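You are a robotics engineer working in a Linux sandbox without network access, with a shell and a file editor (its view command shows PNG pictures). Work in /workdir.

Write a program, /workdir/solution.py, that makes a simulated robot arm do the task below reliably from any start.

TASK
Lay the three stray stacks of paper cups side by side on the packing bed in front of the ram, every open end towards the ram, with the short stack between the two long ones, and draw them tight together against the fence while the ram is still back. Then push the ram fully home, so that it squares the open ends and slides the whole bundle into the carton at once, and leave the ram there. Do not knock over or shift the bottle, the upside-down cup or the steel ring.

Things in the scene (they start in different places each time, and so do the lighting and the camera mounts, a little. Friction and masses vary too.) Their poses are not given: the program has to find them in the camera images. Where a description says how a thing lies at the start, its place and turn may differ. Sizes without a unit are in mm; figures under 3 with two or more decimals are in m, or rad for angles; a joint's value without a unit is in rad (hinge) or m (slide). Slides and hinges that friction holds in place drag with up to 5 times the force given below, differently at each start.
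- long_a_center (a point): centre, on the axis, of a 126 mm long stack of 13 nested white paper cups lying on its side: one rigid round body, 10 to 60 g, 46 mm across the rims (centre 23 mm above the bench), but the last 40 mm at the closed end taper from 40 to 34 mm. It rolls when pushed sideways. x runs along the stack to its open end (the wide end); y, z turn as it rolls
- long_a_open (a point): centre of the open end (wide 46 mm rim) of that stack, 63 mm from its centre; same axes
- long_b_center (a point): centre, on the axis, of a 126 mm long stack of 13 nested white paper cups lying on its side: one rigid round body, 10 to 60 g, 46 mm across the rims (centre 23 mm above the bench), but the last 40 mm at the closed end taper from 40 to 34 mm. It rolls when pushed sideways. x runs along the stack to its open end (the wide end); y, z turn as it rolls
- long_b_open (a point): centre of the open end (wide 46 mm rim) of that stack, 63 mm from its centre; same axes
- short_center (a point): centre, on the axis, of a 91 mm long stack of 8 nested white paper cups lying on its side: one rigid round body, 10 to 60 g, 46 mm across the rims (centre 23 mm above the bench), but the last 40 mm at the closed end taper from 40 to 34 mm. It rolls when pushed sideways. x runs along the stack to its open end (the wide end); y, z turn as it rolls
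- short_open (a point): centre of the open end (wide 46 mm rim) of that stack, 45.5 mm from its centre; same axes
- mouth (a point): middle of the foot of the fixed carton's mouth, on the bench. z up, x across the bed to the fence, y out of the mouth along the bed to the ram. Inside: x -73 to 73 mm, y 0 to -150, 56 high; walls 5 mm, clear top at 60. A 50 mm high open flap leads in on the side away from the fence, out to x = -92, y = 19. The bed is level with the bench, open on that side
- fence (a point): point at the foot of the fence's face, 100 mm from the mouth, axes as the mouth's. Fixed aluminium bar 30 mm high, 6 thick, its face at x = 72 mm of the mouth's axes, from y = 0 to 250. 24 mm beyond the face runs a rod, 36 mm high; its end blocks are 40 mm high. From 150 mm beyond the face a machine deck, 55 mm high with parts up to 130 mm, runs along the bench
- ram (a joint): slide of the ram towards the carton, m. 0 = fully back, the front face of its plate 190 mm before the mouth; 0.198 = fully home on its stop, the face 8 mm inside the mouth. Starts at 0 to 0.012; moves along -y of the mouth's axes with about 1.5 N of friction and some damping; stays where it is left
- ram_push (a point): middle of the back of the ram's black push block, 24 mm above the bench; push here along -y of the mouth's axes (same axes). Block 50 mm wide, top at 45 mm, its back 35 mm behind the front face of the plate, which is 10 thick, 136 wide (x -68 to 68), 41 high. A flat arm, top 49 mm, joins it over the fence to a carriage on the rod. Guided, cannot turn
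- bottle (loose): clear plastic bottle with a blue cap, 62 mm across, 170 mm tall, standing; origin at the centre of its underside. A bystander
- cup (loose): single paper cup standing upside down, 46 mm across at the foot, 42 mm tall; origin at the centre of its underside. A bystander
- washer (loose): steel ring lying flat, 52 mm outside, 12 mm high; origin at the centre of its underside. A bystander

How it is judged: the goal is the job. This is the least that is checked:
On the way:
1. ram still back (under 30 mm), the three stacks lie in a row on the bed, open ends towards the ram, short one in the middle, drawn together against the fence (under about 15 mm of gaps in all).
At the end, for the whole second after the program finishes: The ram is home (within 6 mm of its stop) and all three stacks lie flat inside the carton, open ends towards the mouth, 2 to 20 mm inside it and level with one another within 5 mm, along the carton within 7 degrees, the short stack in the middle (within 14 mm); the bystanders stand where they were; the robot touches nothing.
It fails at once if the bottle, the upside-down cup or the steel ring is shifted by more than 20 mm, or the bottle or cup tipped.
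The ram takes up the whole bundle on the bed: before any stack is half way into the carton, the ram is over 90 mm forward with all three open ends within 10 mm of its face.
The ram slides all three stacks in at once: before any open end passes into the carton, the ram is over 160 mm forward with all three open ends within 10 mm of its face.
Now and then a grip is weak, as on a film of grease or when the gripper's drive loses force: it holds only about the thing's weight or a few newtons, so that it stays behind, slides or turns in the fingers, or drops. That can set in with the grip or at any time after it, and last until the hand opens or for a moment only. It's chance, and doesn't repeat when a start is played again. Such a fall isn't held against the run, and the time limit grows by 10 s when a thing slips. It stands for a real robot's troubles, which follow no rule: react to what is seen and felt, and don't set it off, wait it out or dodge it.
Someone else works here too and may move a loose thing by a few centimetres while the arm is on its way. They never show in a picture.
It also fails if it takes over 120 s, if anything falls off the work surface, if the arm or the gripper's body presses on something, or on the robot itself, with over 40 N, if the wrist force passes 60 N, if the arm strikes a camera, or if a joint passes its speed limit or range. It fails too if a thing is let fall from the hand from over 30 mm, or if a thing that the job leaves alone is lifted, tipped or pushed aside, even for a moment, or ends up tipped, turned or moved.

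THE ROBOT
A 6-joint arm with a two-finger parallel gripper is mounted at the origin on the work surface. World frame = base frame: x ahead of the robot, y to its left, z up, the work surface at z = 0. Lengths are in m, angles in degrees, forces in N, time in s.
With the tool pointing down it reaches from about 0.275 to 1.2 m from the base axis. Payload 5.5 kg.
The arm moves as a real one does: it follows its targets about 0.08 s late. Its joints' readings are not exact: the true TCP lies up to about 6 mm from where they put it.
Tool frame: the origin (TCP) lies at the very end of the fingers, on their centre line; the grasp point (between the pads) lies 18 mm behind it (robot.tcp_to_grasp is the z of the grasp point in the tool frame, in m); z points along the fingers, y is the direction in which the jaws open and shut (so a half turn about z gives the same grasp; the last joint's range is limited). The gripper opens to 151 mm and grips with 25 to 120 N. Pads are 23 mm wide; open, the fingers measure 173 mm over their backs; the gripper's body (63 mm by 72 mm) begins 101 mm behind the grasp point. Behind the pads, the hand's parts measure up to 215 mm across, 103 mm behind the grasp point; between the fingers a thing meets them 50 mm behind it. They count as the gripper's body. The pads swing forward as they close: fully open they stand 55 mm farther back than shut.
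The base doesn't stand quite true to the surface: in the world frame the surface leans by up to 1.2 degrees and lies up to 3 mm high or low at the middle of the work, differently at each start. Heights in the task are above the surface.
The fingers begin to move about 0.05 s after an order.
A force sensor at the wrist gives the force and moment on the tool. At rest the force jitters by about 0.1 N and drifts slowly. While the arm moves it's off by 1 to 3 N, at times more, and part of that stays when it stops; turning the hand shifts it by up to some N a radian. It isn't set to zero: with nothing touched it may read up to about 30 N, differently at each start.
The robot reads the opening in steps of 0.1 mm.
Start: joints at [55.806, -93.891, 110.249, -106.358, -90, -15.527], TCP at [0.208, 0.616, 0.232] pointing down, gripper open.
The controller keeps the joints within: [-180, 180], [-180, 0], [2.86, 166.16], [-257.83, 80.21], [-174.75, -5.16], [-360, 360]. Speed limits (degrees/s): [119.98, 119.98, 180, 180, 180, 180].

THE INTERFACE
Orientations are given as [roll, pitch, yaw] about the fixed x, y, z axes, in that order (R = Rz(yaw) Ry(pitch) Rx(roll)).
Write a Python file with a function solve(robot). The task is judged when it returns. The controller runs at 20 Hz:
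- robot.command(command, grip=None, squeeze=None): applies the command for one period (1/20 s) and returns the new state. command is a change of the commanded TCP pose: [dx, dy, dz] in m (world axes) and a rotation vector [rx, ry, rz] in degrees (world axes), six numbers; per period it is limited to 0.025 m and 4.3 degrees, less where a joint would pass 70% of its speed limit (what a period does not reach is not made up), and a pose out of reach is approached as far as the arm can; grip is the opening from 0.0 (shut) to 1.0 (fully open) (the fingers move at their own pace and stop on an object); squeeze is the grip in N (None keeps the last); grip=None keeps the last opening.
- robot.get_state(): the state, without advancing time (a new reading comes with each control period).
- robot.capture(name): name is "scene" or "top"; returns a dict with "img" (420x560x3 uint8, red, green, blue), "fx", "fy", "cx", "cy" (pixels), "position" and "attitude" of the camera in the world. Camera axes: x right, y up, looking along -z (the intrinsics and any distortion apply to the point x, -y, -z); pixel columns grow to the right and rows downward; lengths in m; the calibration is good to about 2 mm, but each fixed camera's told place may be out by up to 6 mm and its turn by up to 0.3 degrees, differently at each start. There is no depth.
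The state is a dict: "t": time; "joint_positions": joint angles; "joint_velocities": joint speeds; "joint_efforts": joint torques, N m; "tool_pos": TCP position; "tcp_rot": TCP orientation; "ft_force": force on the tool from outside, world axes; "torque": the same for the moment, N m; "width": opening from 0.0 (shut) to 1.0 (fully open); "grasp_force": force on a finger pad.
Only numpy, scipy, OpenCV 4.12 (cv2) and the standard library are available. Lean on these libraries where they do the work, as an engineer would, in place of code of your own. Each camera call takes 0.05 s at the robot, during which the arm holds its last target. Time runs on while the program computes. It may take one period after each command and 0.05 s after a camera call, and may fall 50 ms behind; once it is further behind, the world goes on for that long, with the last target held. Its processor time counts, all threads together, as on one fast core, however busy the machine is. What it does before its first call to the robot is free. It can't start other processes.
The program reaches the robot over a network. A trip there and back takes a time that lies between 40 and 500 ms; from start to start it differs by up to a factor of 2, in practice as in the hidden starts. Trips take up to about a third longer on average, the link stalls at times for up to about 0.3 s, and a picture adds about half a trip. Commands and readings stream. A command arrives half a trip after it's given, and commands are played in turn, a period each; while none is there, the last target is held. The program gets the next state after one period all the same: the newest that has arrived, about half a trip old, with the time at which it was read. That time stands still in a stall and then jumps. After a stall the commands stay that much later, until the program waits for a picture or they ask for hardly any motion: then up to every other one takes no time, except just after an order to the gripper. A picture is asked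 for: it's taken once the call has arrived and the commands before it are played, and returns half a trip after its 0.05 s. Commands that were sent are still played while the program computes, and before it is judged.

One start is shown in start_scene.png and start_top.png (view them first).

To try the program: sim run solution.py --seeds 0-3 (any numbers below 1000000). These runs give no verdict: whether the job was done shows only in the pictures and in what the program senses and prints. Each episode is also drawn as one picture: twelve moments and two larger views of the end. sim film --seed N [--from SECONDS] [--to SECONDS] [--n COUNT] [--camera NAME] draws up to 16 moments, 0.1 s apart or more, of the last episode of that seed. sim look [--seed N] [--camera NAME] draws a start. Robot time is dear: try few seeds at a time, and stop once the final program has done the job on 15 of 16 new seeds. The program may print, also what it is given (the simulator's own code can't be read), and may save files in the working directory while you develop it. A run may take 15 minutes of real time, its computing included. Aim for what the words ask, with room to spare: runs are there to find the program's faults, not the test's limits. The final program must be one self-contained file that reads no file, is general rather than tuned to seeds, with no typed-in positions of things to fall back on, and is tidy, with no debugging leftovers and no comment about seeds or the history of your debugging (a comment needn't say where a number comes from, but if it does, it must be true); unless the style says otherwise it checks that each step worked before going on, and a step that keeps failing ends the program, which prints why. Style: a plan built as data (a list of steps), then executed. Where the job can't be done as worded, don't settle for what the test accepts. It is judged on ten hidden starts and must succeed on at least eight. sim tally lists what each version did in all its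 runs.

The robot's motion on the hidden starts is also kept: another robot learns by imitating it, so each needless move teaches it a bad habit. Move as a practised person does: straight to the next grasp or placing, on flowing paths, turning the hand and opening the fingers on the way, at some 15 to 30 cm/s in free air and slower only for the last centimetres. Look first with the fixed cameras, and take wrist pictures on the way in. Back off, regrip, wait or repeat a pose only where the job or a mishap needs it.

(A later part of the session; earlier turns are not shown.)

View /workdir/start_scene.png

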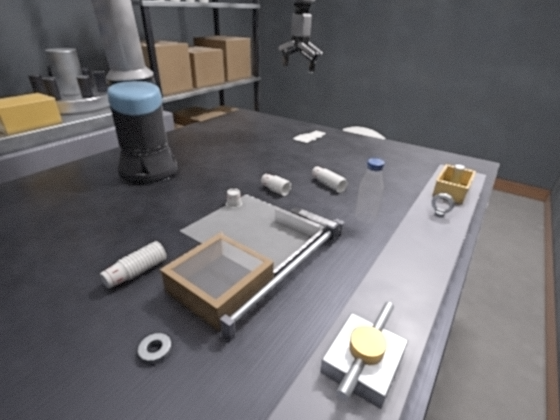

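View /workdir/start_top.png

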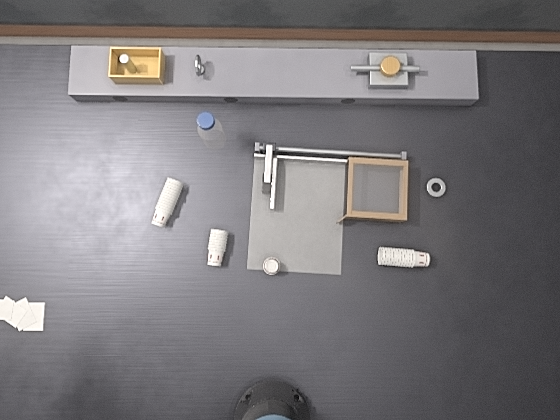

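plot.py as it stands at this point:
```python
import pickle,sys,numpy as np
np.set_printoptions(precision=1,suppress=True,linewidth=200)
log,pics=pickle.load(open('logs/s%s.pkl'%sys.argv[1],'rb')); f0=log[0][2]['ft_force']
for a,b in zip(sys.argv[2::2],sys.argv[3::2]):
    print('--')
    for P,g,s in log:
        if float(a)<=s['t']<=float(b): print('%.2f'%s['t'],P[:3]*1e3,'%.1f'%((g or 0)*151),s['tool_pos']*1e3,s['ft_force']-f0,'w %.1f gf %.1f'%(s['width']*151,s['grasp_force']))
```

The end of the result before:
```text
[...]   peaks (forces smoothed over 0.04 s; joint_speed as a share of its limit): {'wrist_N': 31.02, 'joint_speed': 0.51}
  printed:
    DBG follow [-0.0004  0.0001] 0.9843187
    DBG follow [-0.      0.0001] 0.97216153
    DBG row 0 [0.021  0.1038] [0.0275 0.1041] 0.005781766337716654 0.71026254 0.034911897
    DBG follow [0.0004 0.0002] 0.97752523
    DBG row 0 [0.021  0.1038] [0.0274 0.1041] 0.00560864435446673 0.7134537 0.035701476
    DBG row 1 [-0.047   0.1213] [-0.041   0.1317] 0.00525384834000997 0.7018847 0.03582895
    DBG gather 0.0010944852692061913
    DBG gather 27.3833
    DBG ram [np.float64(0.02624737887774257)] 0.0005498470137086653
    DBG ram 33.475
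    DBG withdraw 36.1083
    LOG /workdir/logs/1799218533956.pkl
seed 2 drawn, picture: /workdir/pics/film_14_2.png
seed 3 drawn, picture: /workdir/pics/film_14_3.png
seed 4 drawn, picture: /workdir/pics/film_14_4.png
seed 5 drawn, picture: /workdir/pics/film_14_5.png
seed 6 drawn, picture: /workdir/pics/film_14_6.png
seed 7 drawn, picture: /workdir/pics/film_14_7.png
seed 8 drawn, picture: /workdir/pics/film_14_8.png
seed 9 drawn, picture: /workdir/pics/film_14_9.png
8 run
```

```bash
cd /workdir; python3 plot.py 7 19.8 21.8; cat > t6.py <<'E'
import pickle,sys,cv2,numpy as np,dbg,solution as V
F=V.Finder(); O=[]
for s in range(2,10):
    log,pics=pickle.load(open('logs/s%d.pkl'%s,'rb')); m=V.find_mouth(V.View(pics[0][1]))
    tops=[p for p in pics if p[0]=='top']
    for p in (tops[2],tops[-1]):
        v=V.View(p[1]); x,y=v.project(m.to_world([-.04,.05,0])).astype(int)
        O.append(dbg.draw(V,v,F.stacks(v,m),None,(y-70,y+70,x-100,x+100),2.4))
dbg.sheet(O,4,'a.png')
E
python3 t6.py
```

View /workdir/a.png

View /workdir/pics/film_14_7.png

```text
--
20.23 [ 368.  -277.3   11. ] 0.0 [ 367.9 -277.3   11. ] [-1.5  0.6 -0.1] w 51.9 gf 0.0
20.28 [ 368.  -277.3   11. ] 0.0 [ 368.  -277.5   11.1] [-3.1  1.4  9.8] w 44.8 gf 24.7
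20.33 [ 368.  -277.3   11.1] 0.0 [ 368.  -277.5   11.2] [-3.   1.8  5.3] w 44.8 gf 24.9
20.37 [ 368.  -277.3   11.6] 0.0 [ 368.  -277.5   11.2] [-2.9  1.7  5. ] w 44.8 gf 24.9
20.40 [ 368.  -277.3   13. ] 0.0 [ 368.  -277.5   11.2] [-3.   1.6  5. ] w 44.8 gf 24.9
20.45 [ 368.  -277.3   15.6] 0.0 [ 368.  -277.5   11.2] [-3.   1.6  5. ] w 44.8 gf 24.9
20.48 [ 368.  -277.3   19.8] 0.0 [ 368.  -277.5   11.2] [-1.8  0.2  1.7] w 44.6 gf 26.1
20.52 [ 368.  -277.3   25.6] 0.0 [ 368.  -277.5   11.2] [-1.3  0.2 -0.1] w 44.9 gf 21.3
20.62 [ 368.  -277.3   33. ] 0.0 [ 367.9 -277.3   11. ] [-1.4  0.3 -0.3] w 46.0 gf 1.3
20.68 [ 368.  -277.3   41.6] 0.0 [ 367.9 -277.2   11.3] [-1.4  0.4 -0.6] w 46.0 gf 1.1
20.73 [ 368.  -277.3   51.1] 0.0 [ 367.9 -277.2   12.2] [-1.8  0.5 -0.9] w 46.0 gf 1.0
20.76 [ 368.  -277.1   60.8] 0.0 [ 367.8 -277.2   13.2] [-1.4  0.3 -0.8] w 46.0 gf 1.0
20.83 [ 368.4 -276.4   70.2] 0.0 [ 367.7 -277.    17.7] [-0.9  1.2 -0.9] w 46.0 gf 0.9
20.88 [ 369.1 -274.6   78.7] 0.0 [ 367.7 -277.    21.7] [-1.6  0.4 -1. ] w 45.4 gf 0.2
20.93 [ 370.5 -271.3   86. ] 0.0 [ 367.7 -277.    28. ] [-1.9  0.3 -0.8] w 41.8 gf 0.3
20.98 [ 372.8 -266.1   91.6] 0.0 [ 367.8 -277.1   35.7] [-1.   0.5 -0.4] w 32.5 gf 0.3
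20.99 [ 374.5 -262.3   95.9] 0.0 [ 367.8 -277.1   38.6] [-1.4  0.7 -1. ] w 28.3 gf 0.0
21.02 [ 375.6 -259.7   98.7] 0.0 [ 367.8 -277.1   44.6] [-0.9  1.  -0.4] w 19.7 gf 0.0
21.12 [ 376.1 -258.4  100.1] 0.0 [ 368.2 -276.8   63.7] [-1.2  0.6  0.3] w 0.3 gf 0.0
21.18 [ 376.1 -258.4  100.1] 0.0 [ 368.8 -275.8   72.8] [-1.3 -0.   0.3] w 0.0 gf 0.0
21.22 [ 376.1 -258.4  100.1] 54.0 [ 369.6 -274.    79.7] [-1.4 -0.3  0.8] w 0.0 gf 0.0
21.27 [ 376.1 -258.4  100.1] 54.0 [ 371.6 -269.8   87.8] [-0.9 -0.   0.2] w 0.0 gf 0.0
21.32 [ 376.1 -258.4  100.1] 54.0 [ 373.4 -265.5   93. ] [-1.   2.   0.7] w 0.0 gf 0.0
21.33 [ 376.  -258.3  100.2] 54.0 [ 373.7 -264.8   93.7] [-1.2  2.2  0.6] w 0.0 gf 0.0
21.38 [ 375.5 -257.9  100.3] 54.0 [ 375.1 -261.6   97.3] [-0.9  2.1  1.1] w 0.0 gf 0.0
21.47 [ 374.  -257.   100.5] 54.0 [ 376.2 -259.   100.1] [-1.5  1.2  0.7] w 0.0 gf 0.0
21.52 [ 371.3 -255.1  101.1] 54.0 [ 376.3 -258.6  100.3] [-1.4  0.8  0. ] w 1.5 gf 0.0
21.52 [ 366.9 -252.1  101.9] 54.0 [ 376.3 -258.5  100.3] [-1.3  0.6 -0.1] w 2.5 gf 0.0
21.57 [ 360.8 -247.8  103.1] 54.0 [ 376.2 -258.5  100.3] [-1.5  0.6 -0.3] w 10.3 gf 0.0
21.68 [ 353.  -242.5  104.5] 54.0 [ 376.  -258.4  100.2] [-1.1  0.4 -0.1] w 27.6 gf 0.0
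21.72 [ 343.9 -236.2  106.3] 54.0 [ 375.9 -258.3  100.2] [-1.2  0.2 -0.3] w 33.0 gf 0.0
21.77 [ 333.9 -229.4  108.2] 54.0 [ 375.2 -257.8  100.3] [-0.5  0.1 -0.4] w 41.0 gf 0.0
Traceback (most recent call last):
  File "/workdir/t6.py", line 8, in <module>
    O.append(dbg.draw(V,v,F.stacks(v,m),None,(y-70,y+70,x-100,x+100),2.4))
             ~~~~~~~~^^^^^^^^^^^^^^^^^^^^^^^^^^^^^^^^^^^^^^^^^^^^^^^^^^^^
  File "/workdir/dbg.py", line 8, in draw
    px,n,_=V.outline(v,V.centre_of(s),np.r_[V.heading(s.yaw),0],s.length)
                       ^^^^^^^^^^^
AttributeError: module 'solution' has no attribute 'centre_of'
```

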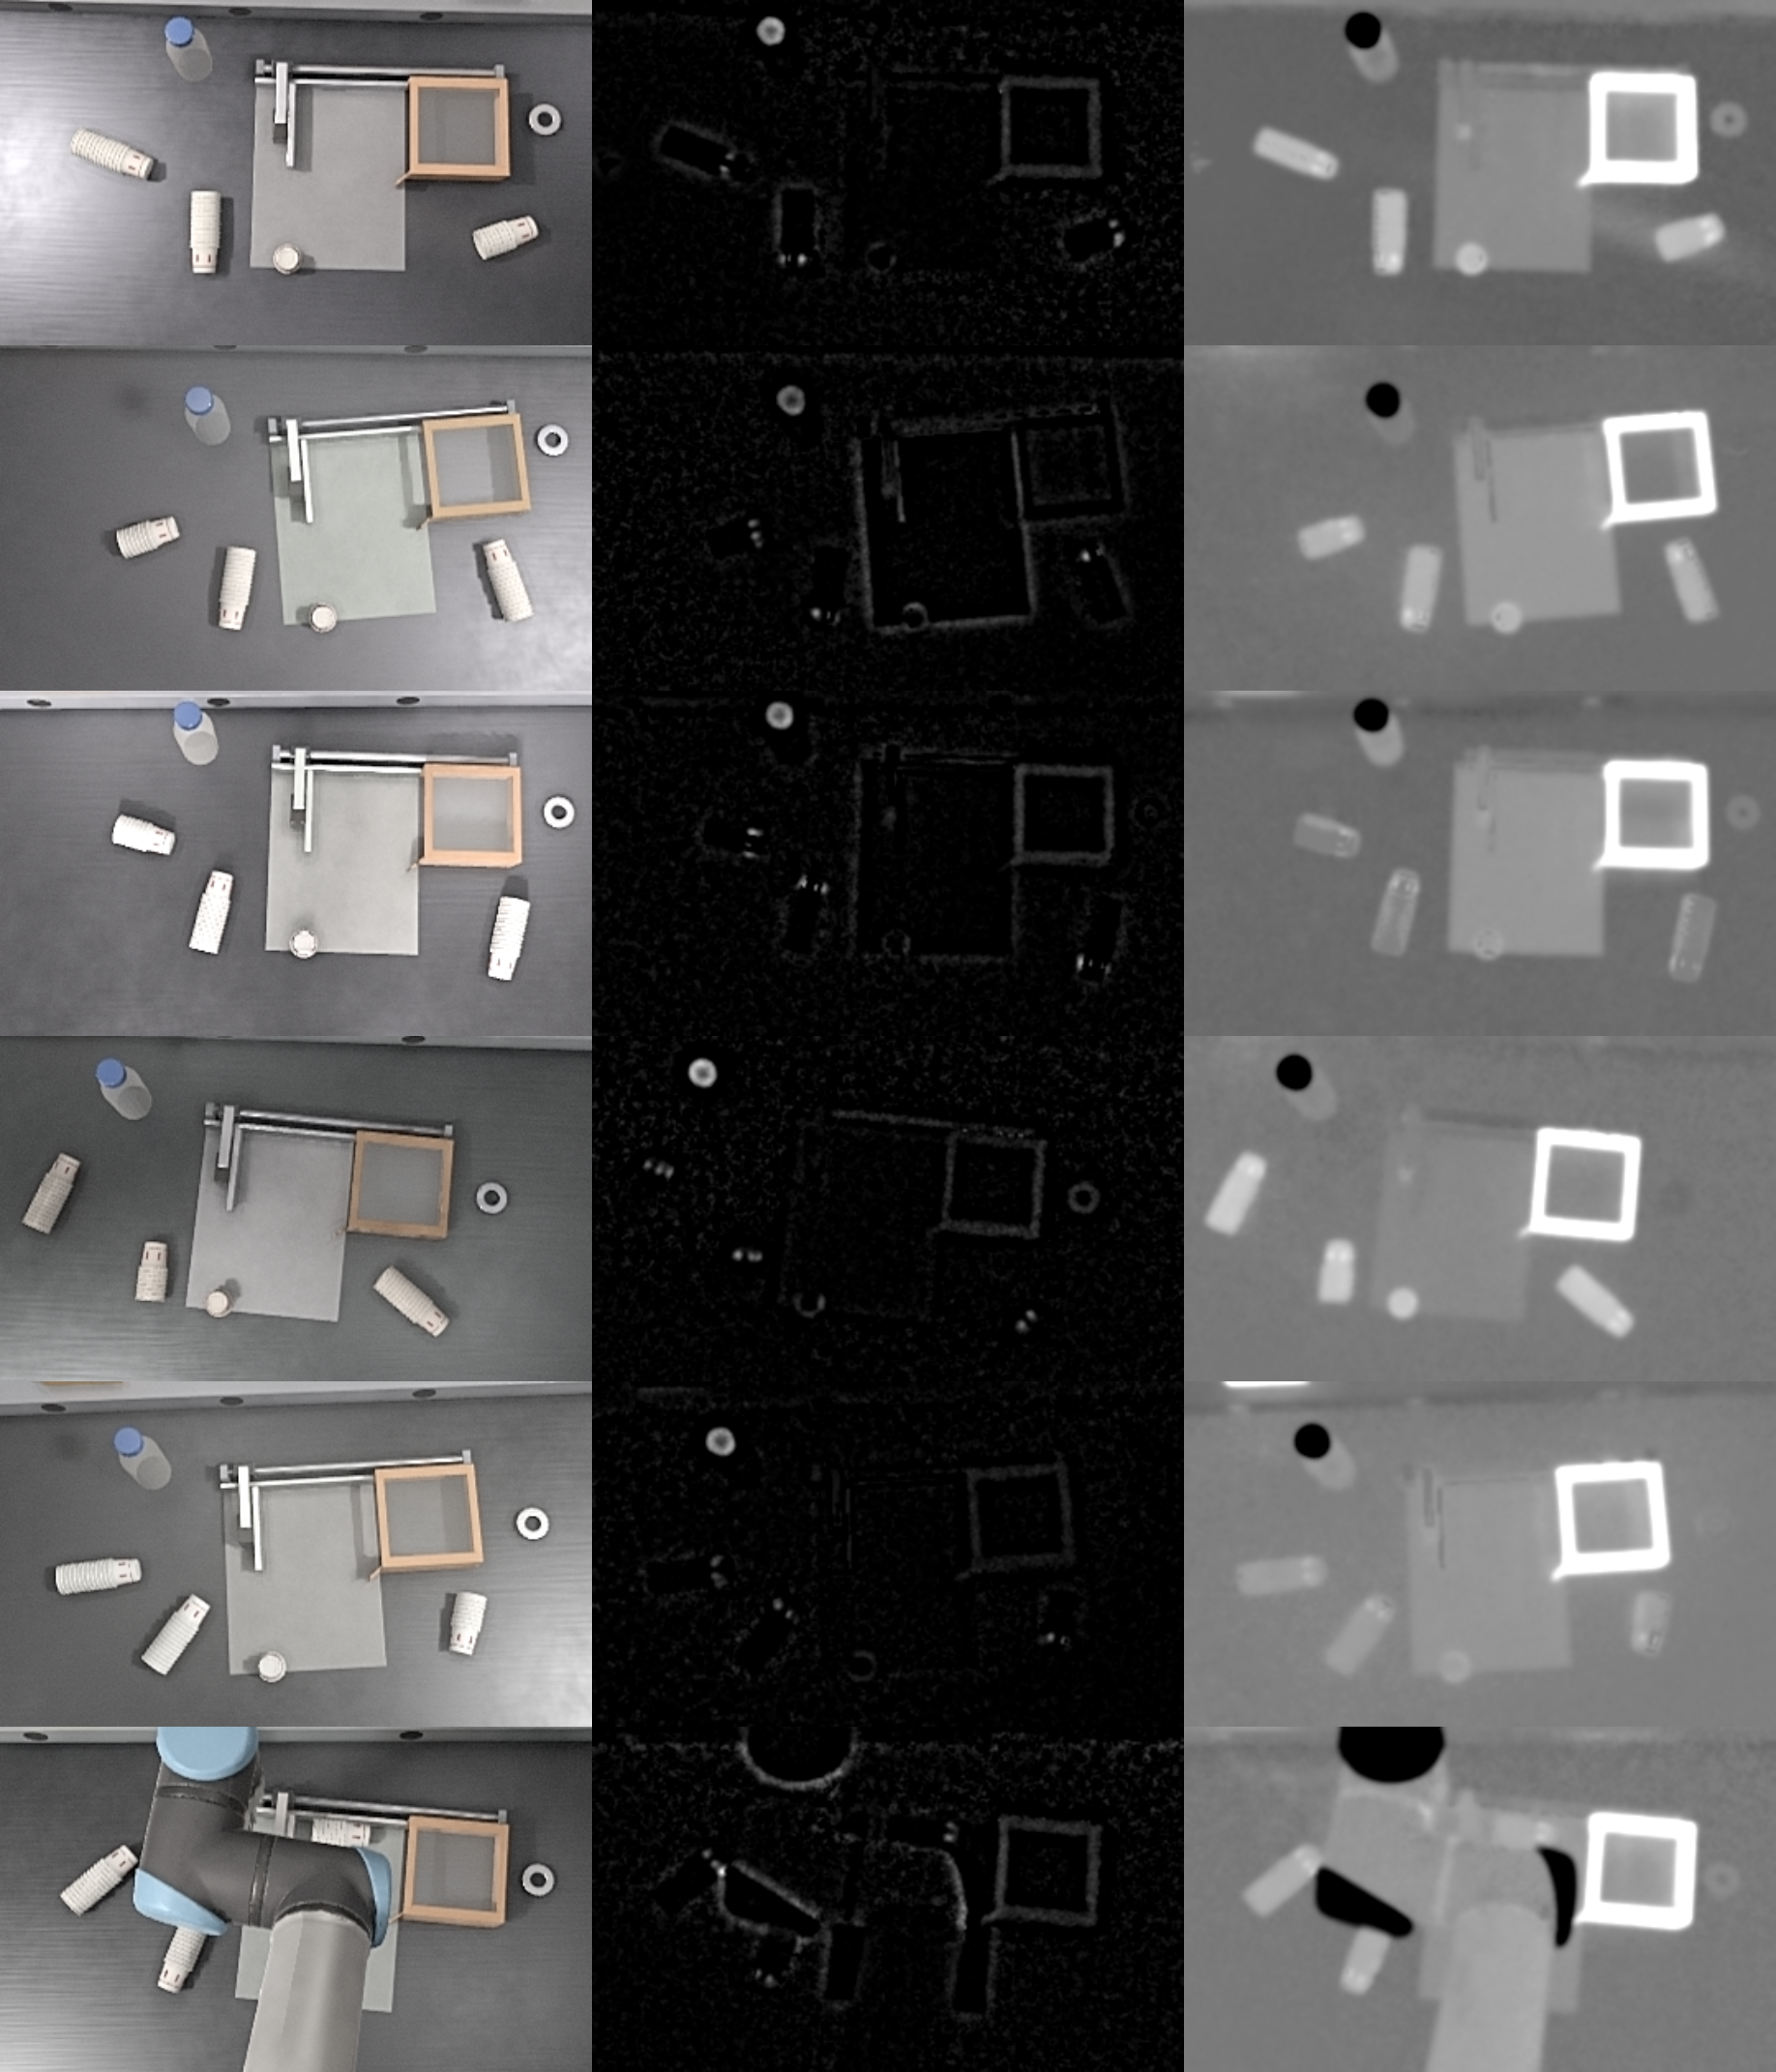

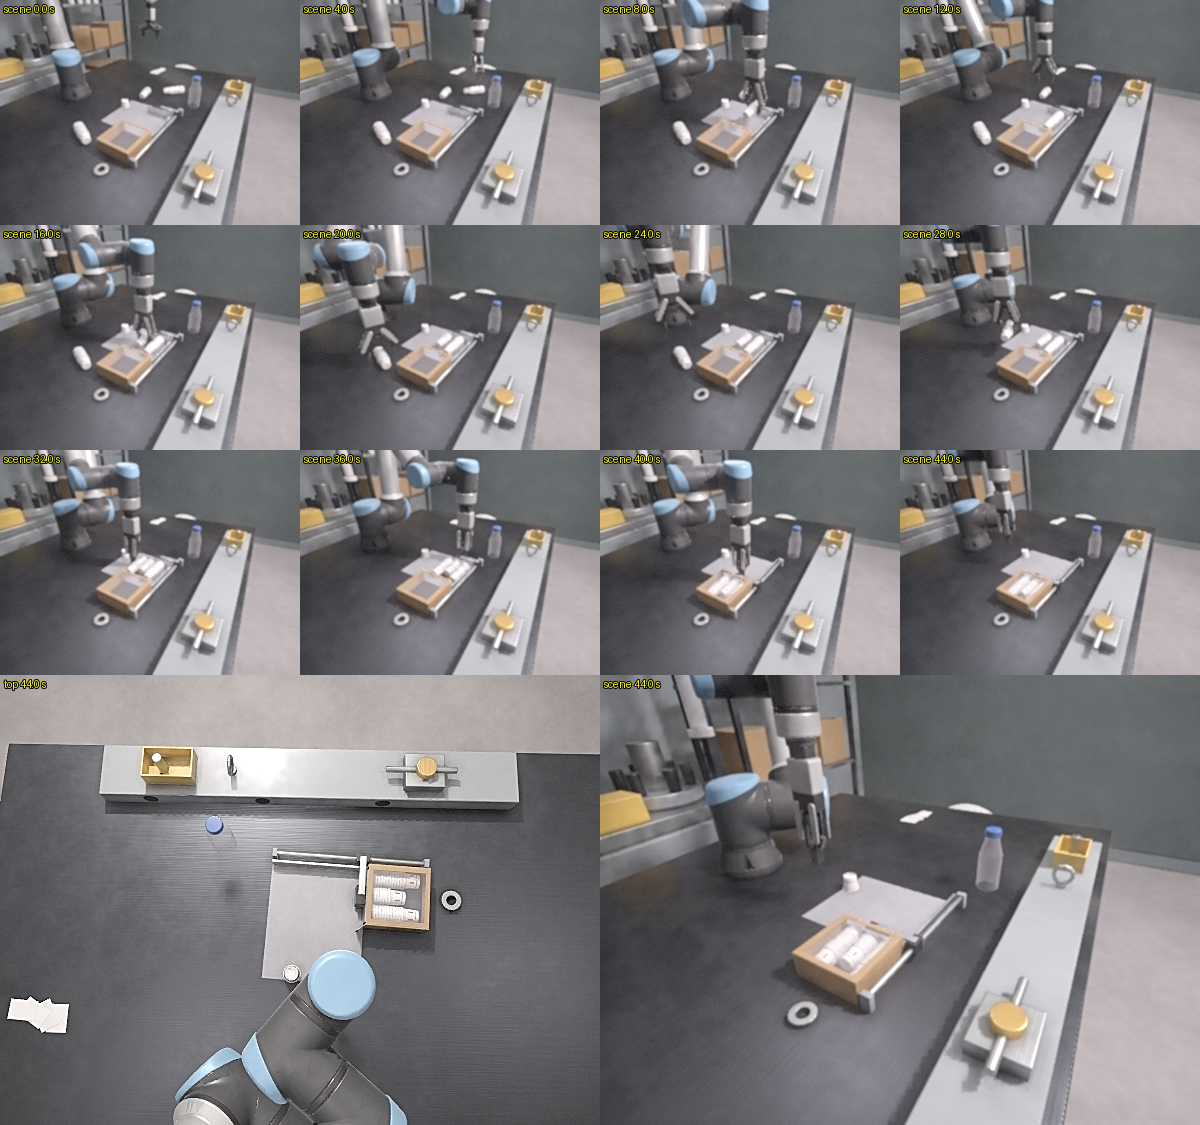

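```bash
cd /workdir; sed -i 's/V.centre_of(s)/s.centre/' dbg.py; python3 t6.py
```

View /workdir/a.png

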